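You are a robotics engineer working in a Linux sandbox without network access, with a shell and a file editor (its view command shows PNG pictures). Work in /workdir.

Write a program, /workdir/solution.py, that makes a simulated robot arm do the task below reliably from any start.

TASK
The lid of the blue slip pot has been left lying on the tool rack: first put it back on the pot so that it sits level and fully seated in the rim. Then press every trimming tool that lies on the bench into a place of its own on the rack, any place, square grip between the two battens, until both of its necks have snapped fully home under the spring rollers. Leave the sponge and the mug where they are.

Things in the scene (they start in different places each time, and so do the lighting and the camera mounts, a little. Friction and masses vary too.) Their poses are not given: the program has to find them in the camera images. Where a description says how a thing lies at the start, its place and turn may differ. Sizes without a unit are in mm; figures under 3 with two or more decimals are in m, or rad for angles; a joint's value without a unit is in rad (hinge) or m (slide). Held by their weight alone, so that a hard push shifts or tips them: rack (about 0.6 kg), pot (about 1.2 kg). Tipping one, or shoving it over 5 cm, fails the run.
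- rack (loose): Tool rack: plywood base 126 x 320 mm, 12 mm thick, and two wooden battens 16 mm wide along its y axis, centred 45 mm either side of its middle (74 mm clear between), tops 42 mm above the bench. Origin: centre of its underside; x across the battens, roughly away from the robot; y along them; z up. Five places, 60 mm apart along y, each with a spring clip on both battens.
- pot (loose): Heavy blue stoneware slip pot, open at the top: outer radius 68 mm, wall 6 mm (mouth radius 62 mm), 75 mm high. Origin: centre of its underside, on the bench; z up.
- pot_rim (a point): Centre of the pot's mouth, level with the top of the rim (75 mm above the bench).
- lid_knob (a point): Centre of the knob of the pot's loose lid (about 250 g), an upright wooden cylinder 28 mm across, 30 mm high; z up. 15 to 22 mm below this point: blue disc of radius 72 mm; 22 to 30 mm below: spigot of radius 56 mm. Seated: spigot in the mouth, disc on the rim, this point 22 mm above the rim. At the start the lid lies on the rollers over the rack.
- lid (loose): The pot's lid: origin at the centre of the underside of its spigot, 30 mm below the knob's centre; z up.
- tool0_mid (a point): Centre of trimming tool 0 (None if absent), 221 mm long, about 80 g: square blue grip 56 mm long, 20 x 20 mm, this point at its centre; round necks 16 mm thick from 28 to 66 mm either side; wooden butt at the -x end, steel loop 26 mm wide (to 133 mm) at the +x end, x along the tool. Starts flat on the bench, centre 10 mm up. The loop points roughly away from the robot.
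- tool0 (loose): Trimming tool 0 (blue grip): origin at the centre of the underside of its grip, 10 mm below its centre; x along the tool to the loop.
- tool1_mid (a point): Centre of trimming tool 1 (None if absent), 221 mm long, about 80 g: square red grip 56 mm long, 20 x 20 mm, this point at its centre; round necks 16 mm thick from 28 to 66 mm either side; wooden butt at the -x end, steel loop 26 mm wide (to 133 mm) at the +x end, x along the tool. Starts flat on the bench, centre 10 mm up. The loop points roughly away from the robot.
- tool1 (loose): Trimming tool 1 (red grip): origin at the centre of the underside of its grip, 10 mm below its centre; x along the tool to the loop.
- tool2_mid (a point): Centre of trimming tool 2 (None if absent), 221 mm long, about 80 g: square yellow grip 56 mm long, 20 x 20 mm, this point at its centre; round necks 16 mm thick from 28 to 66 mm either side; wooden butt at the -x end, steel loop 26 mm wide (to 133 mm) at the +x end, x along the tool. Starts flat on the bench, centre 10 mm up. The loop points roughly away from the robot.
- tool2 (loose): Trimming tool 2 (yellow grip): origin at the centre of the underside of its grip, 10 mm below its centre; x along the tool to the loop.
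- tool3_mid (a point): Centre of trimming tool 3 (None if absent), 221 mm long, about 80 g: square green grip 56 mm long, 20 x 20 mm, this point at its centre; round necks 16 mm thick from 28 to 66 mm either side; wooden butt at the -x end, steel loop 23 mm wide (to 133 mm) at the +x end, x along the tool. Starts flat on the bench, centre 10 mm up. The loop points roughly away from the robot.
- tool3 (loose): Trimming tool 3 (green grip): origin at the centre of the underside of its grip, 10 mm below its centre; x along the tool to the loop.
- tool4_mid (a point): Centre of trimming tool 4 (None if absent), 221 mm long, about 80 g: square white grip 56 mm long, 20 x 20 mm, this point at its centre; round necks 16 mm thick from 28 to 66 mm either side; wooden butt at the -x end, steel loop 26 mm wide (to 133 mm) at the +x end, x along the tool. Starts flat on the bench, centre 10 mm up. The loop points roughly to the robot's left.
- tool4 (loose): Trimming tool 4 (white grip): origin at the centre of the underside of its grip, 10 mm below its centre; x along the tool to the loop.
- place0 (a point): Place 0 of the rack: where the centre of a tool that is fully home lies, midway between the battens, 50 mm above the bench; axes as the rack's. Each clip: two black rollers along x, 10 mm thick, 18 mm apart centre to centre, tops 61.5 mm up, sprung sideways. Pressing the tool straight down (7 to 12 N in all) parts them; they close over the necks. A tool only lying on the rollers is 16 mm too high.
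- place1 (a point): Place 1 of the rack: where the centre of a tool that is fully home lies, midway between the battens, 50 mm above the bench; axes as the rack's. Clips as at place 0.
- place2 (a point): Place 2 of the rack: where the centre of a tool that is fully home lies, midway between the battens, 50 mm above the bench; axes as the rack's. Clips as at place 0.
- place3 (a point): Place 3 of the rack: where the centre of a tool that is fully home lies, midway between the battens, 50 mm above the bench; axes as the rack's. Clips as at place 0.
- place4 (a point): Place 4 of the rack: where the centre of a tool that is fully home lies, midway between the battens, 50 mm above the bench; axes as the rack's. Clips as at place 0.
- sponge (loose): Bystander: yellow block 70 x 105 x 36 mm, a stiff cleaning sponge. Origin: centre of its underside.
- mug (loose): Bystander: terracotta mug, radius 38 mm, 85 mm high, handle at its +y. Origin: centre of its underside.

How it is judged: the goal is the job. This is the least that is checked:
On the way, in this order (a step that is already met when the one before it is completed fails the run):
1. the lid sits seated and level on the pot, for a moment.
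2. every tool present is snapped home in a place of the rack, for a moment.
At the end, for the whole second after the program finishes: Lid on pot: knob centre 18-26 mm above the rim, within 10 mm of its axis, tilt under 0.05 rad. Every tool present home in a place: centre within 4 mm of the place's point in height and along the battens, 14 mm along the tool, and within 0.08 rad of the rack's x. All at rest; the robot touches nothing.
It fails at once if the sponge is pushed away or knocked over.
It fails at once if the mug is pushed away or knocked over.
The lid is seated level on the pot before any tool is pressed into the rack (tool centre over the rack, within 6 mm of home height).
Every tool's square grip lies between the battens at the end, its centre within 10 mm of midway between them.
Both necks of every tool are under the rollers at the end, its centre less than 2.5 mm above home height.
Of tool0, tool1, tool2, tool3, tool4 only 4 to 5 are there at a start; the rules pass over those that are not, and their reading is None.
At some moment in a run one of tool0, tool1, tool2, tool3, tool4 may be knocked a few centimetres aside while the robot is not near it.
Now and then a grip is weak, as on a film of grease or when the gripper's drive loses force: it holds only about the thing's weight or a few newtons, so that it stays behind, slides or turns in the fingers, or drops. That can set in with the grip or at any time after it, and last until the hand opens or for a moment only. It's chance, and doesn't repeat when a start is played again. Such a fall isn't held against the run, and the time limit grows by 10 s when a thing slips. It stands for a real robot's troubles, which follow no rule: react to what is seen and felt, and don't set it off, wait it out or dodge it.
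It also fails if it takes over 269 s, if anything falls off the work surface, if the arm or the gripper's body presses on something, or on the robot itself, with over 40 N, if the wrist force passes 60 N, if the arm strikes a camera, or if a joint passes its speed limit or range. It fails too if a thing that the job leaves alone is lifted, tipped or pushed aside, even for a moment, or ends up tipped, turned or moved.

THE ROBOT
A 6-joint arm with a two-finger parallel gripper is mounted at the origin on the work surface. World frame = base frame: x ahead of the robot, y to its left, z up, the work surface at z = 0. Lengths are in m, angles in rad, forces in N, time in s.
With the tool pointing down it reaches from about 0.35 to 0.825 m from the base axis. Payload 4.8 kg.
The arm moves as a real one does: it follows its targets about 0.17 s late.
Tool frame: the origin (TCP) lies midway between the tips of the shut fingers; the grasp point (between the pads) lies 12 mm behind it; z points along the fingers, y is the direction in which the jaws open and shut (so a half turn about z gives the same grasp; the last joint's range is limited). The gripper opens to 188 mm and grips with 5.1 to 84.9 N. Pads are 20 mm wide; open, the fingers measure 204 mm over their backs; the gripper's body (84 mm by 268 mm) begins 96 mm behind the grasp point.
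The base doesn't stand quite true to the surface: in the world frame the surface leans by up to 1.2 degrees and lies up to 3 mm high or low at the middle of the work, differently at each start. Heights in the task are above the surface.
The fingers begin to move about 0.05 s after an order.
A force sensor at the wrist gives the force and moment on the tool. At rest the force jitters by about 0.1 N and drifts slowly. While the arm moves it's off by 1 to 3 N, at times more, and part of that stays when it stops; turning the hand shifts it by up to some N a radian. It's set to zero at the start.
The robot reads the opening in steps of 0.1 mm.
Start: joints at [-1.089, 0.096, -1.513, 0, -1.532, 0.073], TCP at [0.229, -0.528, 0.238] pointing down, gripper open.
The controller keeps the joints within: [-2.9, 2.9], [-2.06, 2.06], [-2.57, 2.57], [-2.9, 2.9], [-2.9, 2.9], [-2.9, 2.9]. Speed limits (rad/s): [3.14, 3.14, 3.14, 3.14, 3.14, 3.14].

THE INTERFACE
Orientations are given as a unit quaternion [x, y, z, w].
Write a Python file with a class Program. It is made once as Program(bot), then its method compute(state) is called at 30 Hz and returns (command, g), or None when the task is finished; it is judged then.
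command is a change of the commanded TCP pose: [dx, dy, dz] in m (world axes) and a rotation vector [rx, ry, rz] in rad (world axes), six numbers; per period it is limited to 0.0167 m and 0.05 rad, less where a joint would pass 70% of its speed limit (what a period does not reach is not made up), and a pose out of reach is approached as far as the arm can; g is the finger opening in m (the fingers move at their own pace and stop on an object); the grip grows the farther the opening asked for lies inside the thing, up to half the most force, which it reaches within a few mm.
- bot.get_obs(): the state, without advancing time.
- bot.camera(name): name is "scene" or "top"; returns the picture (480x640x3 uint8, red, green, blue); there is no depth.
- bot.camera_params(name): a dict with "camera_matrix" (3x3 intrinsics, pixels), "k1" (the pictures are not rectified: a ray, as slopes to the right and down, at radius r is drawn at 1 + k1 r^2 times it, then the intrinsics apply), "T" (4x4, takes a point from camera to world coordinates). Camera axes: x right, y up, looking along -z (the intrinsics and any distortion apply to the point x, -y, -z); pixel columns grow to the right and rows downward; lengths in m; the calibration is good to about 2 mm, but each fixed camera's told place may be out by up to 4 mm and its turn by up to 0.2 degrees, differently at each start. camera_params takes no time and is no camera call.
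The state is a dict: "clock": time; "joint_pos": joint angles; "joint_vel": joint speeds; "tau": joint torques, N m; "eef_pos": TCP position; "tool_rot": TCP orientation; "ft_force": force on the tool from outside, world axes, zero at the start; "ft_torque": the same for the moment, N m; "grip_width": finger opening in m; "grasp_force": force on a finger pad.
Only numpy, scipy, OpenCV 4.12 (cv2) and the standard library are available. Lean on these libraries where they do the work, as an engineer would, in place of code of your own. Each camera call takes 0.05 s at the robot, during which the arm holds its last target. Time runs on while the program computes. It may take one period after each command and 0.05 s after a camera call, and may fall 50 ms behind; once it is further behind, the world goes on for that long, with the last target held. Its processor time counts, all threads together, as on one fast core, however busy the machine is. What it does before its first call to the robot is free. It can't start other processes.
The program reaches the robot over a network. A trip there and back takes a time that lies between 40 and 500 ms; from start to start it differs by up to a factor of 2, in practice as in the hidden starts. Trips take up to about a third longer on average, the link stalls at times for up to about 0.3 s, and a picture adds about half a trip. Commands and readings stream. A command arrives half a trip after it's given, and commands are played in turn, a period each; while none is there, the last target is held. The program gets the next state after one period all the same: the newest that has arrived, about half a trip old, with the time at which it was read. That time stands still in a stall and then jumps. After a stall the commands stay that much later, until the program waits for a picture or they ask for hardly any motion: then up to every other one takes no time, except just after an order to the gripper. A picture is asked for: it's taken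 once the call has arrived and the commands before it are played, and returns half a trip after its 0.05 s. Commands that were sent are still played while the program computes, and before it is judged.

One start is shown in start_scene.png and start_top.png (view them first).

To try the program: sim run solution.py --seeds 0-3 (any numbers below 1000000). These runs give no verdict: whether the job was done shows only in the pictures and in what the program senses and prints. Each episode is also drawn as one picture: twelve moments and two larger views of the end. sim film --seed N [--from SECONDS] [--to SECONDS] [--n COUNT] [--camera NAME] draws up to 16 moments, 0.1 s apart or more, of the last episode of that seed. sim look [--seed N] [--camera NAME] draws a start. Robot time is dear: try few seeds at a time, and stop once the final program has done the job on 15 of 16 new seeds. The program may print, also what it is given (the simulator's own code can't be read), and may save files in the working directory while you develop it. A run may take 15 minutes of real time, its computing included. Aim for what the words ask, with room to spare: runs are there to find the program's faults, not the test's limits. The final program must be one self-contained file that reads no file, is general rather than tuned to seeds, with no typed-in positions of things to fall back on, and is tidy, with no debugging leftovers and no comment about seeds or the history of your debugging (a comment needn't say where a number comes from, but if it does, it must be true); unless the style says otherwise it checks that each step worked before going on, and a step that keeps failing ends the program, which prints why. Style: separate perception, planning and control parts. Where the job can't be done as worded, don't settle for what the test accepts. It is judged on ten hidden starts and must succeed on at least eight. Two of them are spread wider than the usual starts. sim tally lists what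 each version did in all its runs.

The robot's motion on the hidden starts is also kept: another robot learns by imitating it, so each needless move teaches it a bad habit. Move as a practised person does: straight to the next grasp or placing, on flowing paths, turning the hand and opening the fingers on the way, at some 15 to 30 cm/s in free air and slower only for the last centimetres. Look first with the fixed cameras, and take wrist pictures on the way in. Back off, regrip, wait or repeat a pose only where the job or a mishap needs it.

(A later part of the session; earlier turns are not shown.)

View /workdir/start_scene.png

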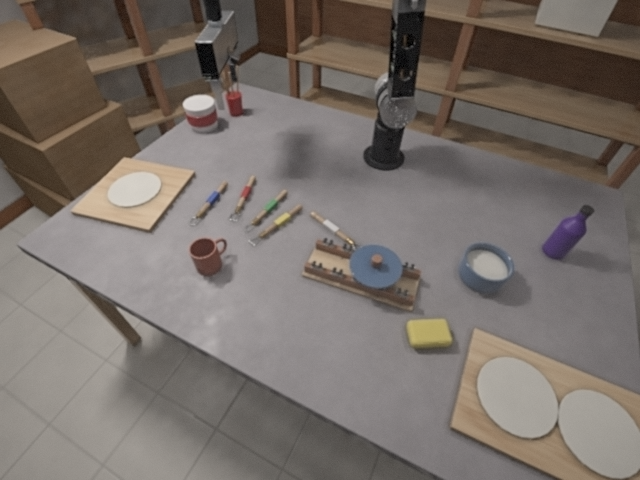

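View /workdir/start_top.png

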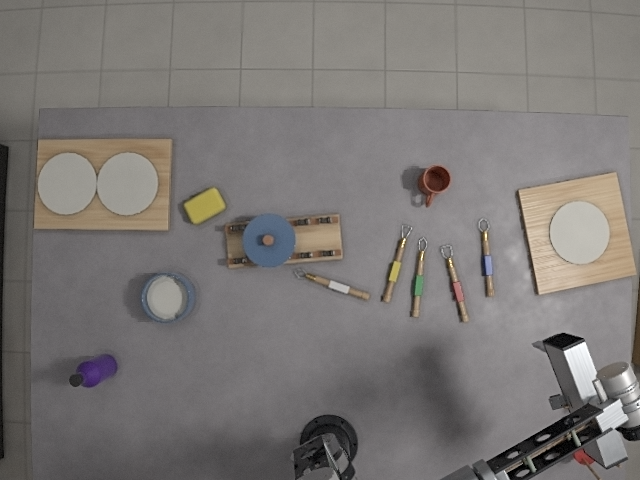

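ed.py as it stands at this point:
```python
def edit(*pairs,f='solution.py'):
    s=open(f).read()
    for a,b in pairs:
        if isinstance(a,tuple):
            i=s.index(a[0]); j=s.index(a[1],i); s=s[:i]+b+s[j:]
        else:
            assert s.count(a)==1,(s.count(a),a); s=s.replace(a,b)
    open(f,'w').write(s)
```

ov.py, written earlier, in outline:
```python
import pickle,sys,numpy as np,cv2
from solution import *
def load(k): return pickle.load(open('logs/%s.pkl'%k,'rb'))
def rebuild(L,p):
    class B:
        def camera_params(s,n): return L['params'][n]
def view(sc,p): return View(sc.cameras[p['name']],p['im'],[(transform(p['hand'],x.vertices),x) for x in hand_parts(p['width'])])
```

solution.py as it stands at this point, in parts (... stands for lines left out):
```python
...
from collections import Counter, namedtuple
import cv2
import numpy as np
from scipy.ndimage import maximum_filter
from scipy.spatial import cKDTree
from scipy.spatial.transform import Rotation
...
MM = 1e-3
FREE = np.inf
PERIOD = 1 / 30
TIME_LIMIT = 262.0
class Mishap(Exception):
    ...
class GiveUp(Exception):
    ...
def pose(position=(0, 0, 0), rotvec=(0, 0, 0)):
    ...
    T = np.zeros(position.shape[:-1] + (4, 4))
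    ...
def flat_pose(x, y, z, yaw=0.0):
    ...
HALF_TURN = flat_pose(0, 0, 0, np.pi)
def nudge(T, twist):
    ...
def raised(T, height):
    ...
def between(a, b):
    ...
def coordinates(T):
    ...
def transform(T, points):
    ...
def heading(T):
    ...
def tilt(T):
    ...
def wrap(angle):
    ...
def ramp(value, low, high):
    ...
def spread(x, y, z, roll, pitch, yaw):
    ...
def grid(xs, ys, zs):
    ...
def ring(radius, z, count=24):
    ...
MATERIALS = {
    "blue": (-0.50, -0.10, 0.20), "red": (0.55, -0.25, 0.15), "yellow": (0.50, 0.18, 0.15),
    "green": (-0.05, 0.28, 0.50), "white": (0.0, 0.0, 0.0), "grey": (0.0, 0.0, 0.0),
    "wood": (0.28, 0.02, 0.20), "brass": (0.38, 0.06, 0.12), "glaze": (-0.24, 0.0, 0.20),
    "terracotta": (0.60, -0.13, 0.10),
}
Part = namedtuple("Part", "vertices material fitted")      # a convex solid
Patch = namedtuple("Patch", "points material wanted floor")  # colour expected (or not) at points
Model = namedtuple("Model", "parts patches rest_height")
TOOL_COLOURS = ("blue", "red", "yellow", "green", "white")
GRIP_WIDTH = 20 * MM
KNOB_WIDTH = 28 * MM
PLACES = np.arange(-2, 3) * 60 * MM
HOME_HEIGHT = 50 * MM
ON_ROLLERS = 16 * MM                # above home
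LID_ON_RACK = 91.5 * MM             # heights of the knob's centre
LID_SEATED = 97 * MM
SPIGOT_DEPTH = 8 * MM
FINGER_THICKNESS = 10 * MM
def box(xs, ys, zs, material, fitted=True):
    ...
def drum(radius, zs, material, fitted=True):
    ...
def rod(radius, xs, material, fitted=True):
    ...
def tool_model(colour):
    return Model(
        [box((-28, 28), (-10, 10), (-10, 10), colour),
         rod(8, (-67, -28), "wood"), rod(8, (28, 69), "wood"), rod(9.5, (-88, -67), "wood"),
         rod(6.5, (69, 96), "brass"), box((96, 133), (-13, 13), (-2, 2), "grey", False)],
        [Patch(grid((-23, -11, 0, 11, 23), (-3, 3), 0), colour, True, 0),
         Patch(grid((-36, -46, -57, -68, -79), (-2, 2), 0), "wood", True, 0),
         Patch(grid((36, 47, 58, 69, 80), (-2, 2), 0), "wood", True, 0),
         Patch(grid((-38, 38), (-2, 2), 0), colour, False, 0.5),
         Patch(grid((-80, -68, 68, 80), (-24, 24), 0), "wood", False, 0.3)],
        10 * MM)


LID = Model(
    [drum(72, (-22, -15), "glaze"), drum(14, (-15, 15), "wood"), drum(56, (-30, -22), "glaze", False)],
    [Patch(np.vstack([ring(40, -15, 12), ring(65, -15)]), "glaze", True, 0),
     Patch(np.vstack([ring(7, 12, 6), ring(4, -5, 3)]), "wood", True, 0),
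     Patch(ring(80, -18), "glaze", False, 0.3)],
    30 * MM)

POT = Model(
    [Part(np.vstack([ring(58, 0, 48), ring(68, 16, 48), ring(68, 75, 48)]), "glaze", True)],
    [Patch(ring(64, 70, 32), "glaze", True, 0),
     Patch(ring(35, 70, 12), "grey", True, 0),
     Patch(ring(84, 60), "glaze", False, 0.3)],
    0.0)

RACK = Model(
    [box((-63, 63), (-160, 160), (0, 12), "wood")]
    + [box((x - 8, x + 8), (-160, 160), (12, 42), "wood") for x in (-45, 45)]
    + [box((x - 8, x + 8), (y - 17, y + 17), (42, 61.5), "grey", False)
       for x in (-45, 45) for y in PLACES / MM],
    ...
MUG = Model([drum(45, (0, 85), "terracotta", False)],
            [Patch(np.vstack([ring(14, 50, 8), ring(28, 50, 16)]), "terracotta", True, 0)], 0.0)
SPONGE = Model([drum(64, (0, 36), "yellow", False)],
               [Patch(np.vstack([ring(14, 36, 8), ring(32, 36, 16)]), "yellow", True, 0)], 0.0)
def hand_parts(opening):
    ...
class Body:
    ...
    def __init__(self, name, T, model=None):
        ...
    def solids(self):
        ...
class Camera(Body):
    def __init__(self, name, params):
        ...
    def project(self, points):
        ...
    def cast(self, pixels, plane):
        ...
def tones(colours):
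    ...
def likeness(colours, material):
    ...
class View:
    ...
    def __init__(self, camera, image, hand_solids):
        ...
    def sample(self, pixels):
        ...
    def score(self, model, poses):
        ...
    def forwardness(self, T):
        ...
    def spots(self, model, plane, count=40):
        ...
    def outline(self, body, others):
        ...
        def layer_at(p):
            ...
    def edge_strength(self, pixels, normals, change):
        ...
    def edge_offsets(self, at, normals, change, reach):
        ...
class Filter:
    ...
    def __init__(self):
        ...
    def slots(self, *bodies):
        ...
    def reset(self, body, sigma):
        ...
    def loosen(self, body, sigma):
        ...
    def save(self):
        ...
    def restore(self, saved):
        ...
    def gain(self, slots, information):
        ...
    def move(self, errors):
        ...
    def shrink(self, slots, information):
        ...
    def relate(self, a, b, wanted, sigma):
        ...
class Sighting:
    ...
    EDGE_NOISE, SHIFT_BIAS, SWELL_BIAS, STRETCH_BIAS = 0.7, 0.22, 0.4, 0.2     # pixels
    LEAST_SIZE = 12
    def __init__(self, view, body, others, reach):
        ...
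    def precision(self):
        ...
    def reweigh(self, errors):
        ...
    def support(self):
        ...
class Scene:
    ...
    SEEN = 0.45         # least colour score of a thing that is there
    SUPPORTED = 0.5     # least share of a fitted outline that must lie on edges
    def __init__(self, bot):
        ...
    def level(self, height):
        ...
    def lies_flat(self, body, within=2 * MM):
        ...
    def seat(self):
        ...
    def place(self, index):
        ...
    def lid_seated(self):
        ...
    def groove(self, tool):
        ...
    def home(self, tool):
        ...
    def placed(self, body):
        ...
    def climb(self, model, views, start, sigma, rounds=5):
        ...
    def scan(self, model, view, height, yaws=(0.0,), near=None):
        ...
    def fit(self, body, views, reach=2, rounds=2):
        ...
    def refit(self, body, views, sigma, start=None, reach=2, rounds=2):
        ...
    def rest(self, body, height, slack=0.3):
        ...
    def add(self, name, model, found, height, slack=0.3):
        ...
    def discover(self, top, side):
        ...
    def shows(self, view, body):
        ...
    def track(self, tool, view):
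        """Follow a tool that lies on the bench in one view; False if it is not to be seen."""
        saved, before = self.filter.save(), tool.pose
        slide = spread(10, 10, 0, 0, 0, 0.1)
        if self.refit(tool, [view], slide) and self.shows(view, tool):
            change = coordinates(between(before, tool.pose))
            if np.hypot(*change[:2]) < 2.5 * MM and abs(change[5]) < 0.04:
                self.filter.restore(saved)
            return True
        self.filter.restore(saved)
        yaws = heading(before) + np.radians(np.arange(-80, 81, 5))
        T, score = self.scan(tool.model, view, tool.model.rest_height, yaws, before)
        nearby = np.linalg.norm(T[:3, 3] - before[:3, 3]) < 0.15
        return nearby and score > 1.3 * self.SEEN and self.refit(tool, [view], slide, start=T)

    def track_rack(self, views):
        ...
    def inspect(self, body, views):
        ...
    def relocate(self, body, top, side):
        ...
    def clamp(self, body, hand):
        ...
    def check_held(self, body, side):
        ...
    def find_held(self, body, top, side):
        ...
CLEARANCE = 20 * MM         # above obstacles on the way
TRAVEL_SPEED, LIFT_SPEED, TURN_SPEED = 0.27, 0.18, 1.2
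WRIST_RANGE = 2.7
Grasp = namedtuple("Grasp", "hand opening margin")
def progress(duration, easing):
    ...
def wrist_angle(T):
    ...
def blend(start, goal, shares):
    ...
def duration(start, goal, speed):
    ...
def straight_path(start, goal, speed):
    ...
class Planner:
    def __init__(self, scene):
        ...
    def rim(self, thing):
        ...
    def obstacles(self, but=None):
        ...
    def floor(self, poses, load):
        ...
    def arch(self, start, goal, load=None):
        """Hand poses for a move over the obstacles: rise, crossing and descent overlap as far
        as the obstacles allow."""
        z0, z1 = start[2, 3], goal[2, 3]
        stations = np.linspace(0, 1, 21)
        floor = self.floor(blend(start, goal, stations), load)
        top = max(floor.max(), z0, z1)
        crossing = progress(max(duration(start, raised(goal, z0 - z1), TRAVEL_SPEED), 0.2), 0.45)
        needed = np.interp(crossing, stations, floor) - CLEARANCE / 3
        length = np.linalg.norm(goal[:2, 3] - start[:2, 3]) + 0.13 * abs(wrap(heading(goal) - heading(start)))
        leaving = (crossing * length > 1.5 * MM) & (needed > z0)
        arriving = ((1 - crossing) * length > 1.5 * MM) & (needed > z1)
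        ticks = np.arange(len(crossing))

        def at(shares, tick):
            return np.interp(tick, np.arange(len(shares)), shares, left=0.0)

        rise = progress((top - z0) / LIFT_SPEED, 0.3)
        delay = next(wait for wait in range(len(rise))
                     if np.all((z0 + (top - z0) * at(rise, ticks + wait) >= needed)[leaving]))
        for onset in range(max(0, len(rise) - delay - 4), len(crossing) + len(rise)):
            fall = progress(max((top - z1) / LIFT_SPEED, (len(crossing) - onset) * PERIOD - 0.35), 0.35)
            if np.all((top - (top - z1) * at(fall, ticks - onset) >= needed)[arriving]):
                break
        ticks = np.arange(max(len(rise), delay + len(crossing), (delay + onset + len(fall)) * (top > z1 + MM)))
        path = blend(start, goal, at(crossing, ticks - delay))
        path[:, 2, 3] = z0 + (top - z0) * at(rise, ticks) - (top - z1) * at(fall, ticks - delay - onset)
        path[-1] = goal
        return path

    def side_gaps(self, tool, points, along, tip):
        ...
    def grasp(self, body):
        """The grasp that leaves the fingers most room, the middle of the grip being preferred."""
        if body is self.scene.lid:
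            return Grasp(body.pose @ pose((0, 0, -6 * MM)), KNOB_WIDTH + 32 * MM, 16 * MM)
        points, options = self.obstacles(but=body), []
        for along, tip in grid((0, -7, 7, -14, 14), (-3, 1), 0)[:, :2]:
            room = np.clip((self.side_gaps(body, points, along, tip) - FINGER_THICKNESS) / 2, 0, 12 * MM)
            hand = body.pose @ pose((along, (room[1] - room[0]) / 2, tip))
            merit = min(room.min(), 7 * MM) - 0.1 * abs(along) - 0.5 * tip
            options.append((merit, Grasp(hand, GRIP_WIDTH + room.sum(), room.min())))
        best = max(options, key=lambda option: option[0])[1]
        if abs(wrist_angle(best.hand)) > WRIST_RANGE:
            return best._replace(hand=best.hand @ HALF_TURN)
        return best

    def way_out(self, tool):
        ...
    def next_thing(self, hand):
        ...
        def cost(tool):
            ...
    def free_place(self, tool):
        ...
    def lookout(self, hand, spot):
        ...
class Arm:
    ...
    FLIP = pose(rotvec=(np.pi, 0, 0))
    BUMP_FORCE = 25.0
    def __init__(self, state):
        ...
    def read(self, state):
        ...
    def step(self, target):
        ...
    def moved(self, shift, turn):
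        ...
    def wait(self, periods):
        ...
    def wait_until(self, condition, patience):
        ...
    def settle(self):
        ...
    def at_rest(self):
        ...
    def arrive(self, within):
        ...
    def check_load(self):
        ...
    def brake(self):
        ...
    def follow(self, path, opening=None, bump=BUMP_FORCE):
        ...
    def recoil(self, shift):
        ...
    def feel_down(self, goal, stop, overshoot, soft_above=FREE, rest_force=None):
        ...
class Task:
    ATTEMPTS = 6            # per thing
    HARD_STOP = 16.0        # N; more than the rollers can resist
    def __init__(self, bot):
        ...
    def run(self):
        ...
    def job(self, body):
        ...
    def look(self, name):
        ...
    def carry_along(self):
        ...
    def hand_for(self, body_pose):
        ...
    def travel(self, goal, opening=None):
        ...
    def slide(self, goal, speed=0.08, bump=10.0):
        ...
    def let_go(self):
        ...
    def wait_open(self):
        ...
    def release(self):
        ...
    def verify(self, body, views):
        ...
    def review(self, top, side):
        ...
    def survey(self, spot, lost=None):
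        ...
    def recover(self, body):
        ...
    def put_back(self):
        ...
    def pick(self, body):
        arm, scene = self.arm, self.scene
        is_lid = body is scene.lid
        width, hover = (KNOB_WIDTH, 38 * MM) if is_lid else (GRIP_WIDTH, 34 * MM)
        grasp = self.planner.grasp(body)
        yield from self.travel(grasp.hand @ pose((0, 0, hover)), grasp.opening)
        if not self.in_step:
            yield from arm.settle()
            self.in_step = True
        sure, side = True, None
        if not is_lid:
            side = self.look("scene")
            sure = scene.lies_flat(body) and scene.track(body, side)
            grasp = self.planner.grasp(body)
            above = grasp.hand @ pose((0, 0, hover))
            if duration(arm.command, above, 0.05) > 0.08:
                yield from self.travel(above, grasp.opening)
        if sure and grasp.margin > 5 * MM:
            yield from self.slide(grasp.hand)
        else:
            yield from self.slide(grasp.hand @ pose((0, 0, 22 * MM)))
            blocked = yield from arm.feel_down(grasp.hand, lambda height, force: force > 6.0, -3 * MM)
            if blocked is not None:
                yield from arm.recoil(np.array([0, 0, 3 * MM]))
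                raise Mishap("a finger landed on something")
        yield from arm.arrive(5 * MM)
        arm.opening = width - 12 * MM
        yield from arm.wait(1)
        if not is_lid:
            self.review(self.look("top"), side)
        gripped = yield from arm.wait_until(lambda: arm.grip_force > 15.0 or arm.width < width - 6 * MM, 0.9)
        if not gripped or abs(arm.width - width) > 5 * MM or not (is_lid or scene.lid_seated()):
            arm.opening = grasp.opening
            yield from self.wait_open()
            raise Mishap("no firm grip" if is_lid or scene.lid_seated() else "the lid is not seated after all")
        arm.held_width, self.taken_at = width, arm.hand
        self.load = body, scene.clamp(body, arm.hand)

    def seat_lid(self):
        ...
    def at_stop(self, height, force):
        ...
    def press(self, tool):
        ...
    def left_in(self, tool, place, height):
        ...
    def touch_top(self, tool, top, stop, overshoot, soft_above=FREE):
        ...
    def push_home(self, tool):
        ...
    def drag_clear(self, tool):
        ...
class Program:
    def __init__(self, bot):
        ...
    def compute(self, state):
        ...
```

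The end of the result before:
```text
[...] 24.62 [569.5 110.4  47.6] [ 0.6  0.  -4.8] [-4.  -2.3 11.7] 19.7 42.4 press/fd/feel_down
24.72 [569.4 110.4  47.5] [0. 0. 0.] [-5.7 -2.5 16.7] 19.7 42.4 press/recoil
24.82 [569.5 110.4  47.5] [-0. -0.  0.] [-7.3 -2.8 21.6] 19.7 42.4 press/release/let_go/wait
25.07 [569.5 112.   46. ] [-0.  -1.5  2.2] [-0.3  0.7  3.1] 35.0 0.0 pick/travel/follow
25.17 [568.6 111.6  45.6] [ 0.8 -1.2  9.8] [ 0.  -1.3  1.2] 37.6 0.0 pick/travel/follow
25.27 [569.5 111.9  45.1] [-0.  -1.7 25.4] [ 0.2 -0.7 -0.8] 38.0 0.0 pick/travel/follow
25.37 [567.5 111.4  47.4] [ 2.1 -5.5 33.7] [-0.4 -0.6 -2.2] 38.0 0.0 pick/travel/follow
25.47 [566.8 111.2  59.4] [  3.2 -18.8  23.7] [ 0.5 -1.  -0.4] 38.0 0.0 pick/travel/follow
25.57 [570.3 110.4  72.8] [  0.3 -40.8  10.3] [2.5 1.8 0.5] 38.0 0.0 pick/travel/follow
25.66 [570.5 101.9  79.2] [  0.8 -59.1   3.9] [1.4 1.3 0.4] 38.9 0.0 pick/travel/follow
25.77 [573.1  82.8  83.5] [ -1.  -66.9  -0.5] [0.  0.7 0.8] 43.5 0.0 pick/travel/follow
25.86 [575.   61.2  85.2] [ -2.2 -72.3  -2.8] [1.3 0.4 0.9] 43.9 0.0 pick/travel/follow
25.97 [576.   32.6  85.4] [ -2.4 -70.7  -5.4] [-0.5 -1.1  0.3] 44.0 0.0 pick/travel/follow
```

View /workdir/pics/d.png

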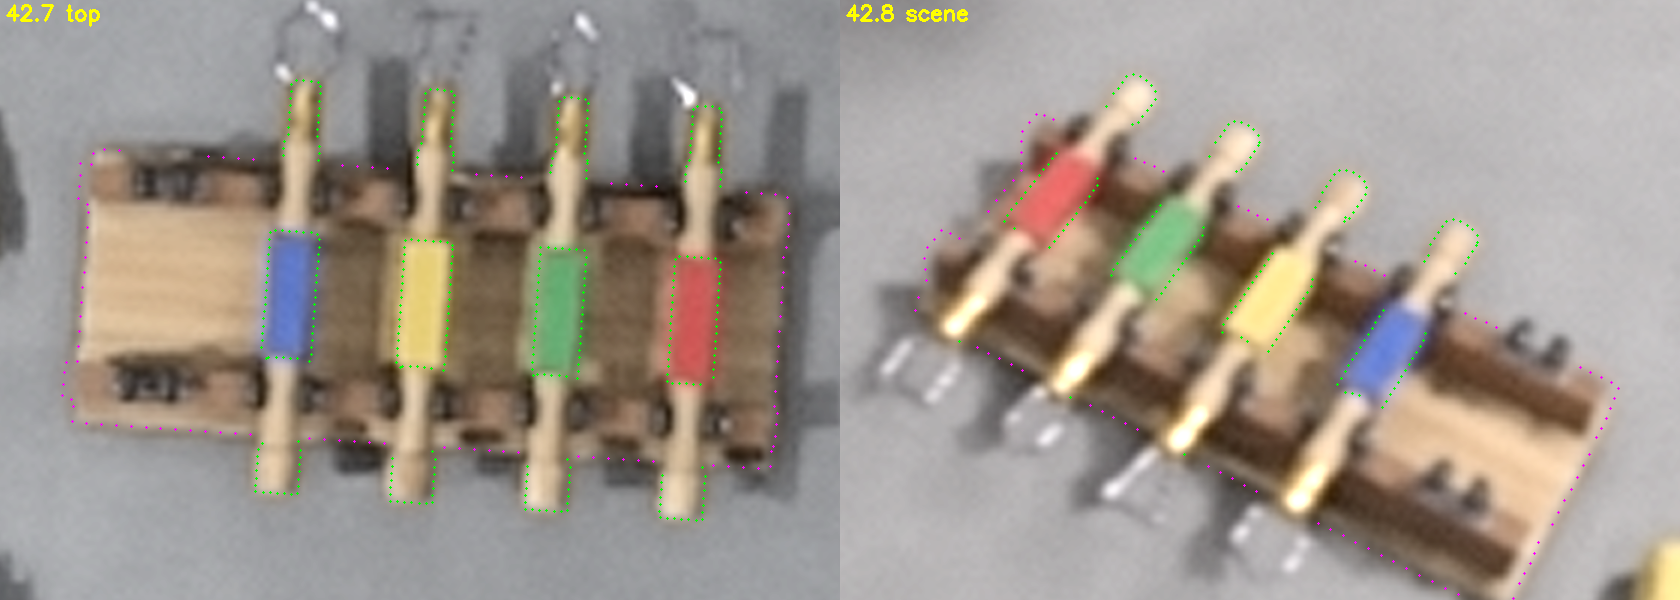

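```bash
cd /workdir; python3 - <<'E'
from ed import edit
edit(
('''    + [box((x - 8, x + 8), (y - 17, y + 17), (42, 61.5), "grey", False)
       for x in (-45, 45) for y in PLACES / MM],''','''    + [box((x - 7, x + 7), (y + side * 6, y + side * 17), (42, 61.5), "grey", False)
       for x in (-45, 45) for y in PLACES / MM for side in (-1, 1)],'''),
("drum(45,","drum(60,"),
("score > 1.3 * self.SEEN and","score > self.SEEN and"),
("grasp.margin > 5 * MM","grasp.margin > 7 * MM"),
("min(room.min(), 7 * MM)","min(room.min(), 8 * MM)"),
("at(rise, ticks + wait)","at(rise, ticks + wait - 2)"),
("for wait in range(len(rise))","for wait in range(len(rise) + 3)"),
)
E
cat > t5.py <<'E'
from ov import *
np.set_printoptions(precision=1,suppress=True,linewidth=220)
for k in sys.argv[1:]:
  L=load(k); pt,ps=L['pics'][-2:]
  sc=rebuild(L,ps); v=[view(sc,pt),view(sc,ps)]
  for t in sc.tools:
    s=sc.filter.save(); T=t.pose; out=[]
    for h,p in((0,0),(.008,.17),(.008,-.17),(.016,0)):
        t.pose=T@pose((0,0,h),(0,p,0)); ok=sc.inspect(t,v); out.append((int(ok),coordinates(between(T,t.pose))[[0,2,4]]*1e3)); sc.filter.restore(s)
    t.pose=T@pose((0.01,0.03,.04),(0,0,.3)); ok=sc.relocate(t,*v); out.append((int(ok),coordinates(between(T,t.pose))[[0,2,4,5]]*1e3)); sc.filter.restore(s)
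    print(t.name[:5],*['%d %s'%o for o in out])
  b=sc.lid; T=b.pose; b.pose=T@pose((.03,.03,.02)); print('lid',sc.relocate(b,*v),coordinates(between(T,b.pose))*1e3)
E
python3 t5.py 45333; python3 mkdev.py;  sim run dev.py --seeds 0-3 | tee out.txt
```

```text
blue  1 [ -0.6   0.5 -26.3] 1 [-1.2 10.2 36.8] 1 [ -0.5   0.9 -27.9] 1 [ -0.5   1.2 -24.7] 1 [ -0.6   0.9 -22.9 -12.9]
red t 1 [  0.6   0.4 -31.9] 1 [-1.1  8.6 18.4] 1 [  0.7   1.1 -37.8] 1 [  0.7   1.3 -31.7] 1 [  0.6   0.6 -29.2  -9.3]
yello 1 [  0.6   0.4 -16.1] 1 [-0.7  7.9 17.8] 1 [  0.7   1.2 -23. ] 1 [  0.6   0.2 -18.8] 1 [  0.8  -0.1  -7.4 -16.8]
green 1 [  0.3   0.8 -22.7] 1 [-1.4  8.5 43.6] 1 [  0.3   1.2 -26.1] 1 [  0.6   1.3 -34.4] 1 [ -1.2   8.8  36.2 -14.3]
lid True [-0.4  0.5 -1.1  5.5  5.2 26.5]
seed 0: ran (42.41 s, 1.22 s of it while the program computed)
  peaks (forces smoothed over 0.04 s; joint_speed as a share of its limit): {'wrist_N': 22.61, 'joint_speed': 0.51}
  printed:
    Done: the lid is on the pot and 4 tools are in the rack.
    log 06117
seed 1: ran (43.98 s, 1.28 s of it while the program computed)
  peaks (forces smoothed over 0.04 s; joint_speed as a share of its limit): {'wrist_N': 22.64, 'joint_speed': 0.5}
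  printed:
    Done: the lid is on the pot and 4 tools are in the rack.
    log 91954
seed 2: ran (49.08 s, 1.05 s of it while the program computed)
  peaks (forces smoothed over 0.04 s; joint_speed as a share of its limit): {'wrist_N': 23.95, 'joint_speed': 0.32}
  printed:
    36.8 s, blue tool: it slipped out of the fingers
    Done: the lid is on the pot and 4 tools are in the rack.
    log 96302
seed 3: ran (51.96 s, 1.43 s of it while the program computed)
  peaks (forces smoothed over 0.04 s; joint_speed as a share of its limit): {'wrist_N': 24.59, 'joint_speed': 0.53}
  printed:
    Done: the lid is on the pot and 5 tools are in the rack.
    log 90947
seed 0 drawn, picture: /workdir/pics/film_20_0.png
seed 1 drawn, picture: /workdir/pics/film_20_1.png
seed 2 drawn, picture: /workdir/pics/film_20_2.png
seed 3 drawn, picture: /workdir/pics/film_20_3.png
4 run
```

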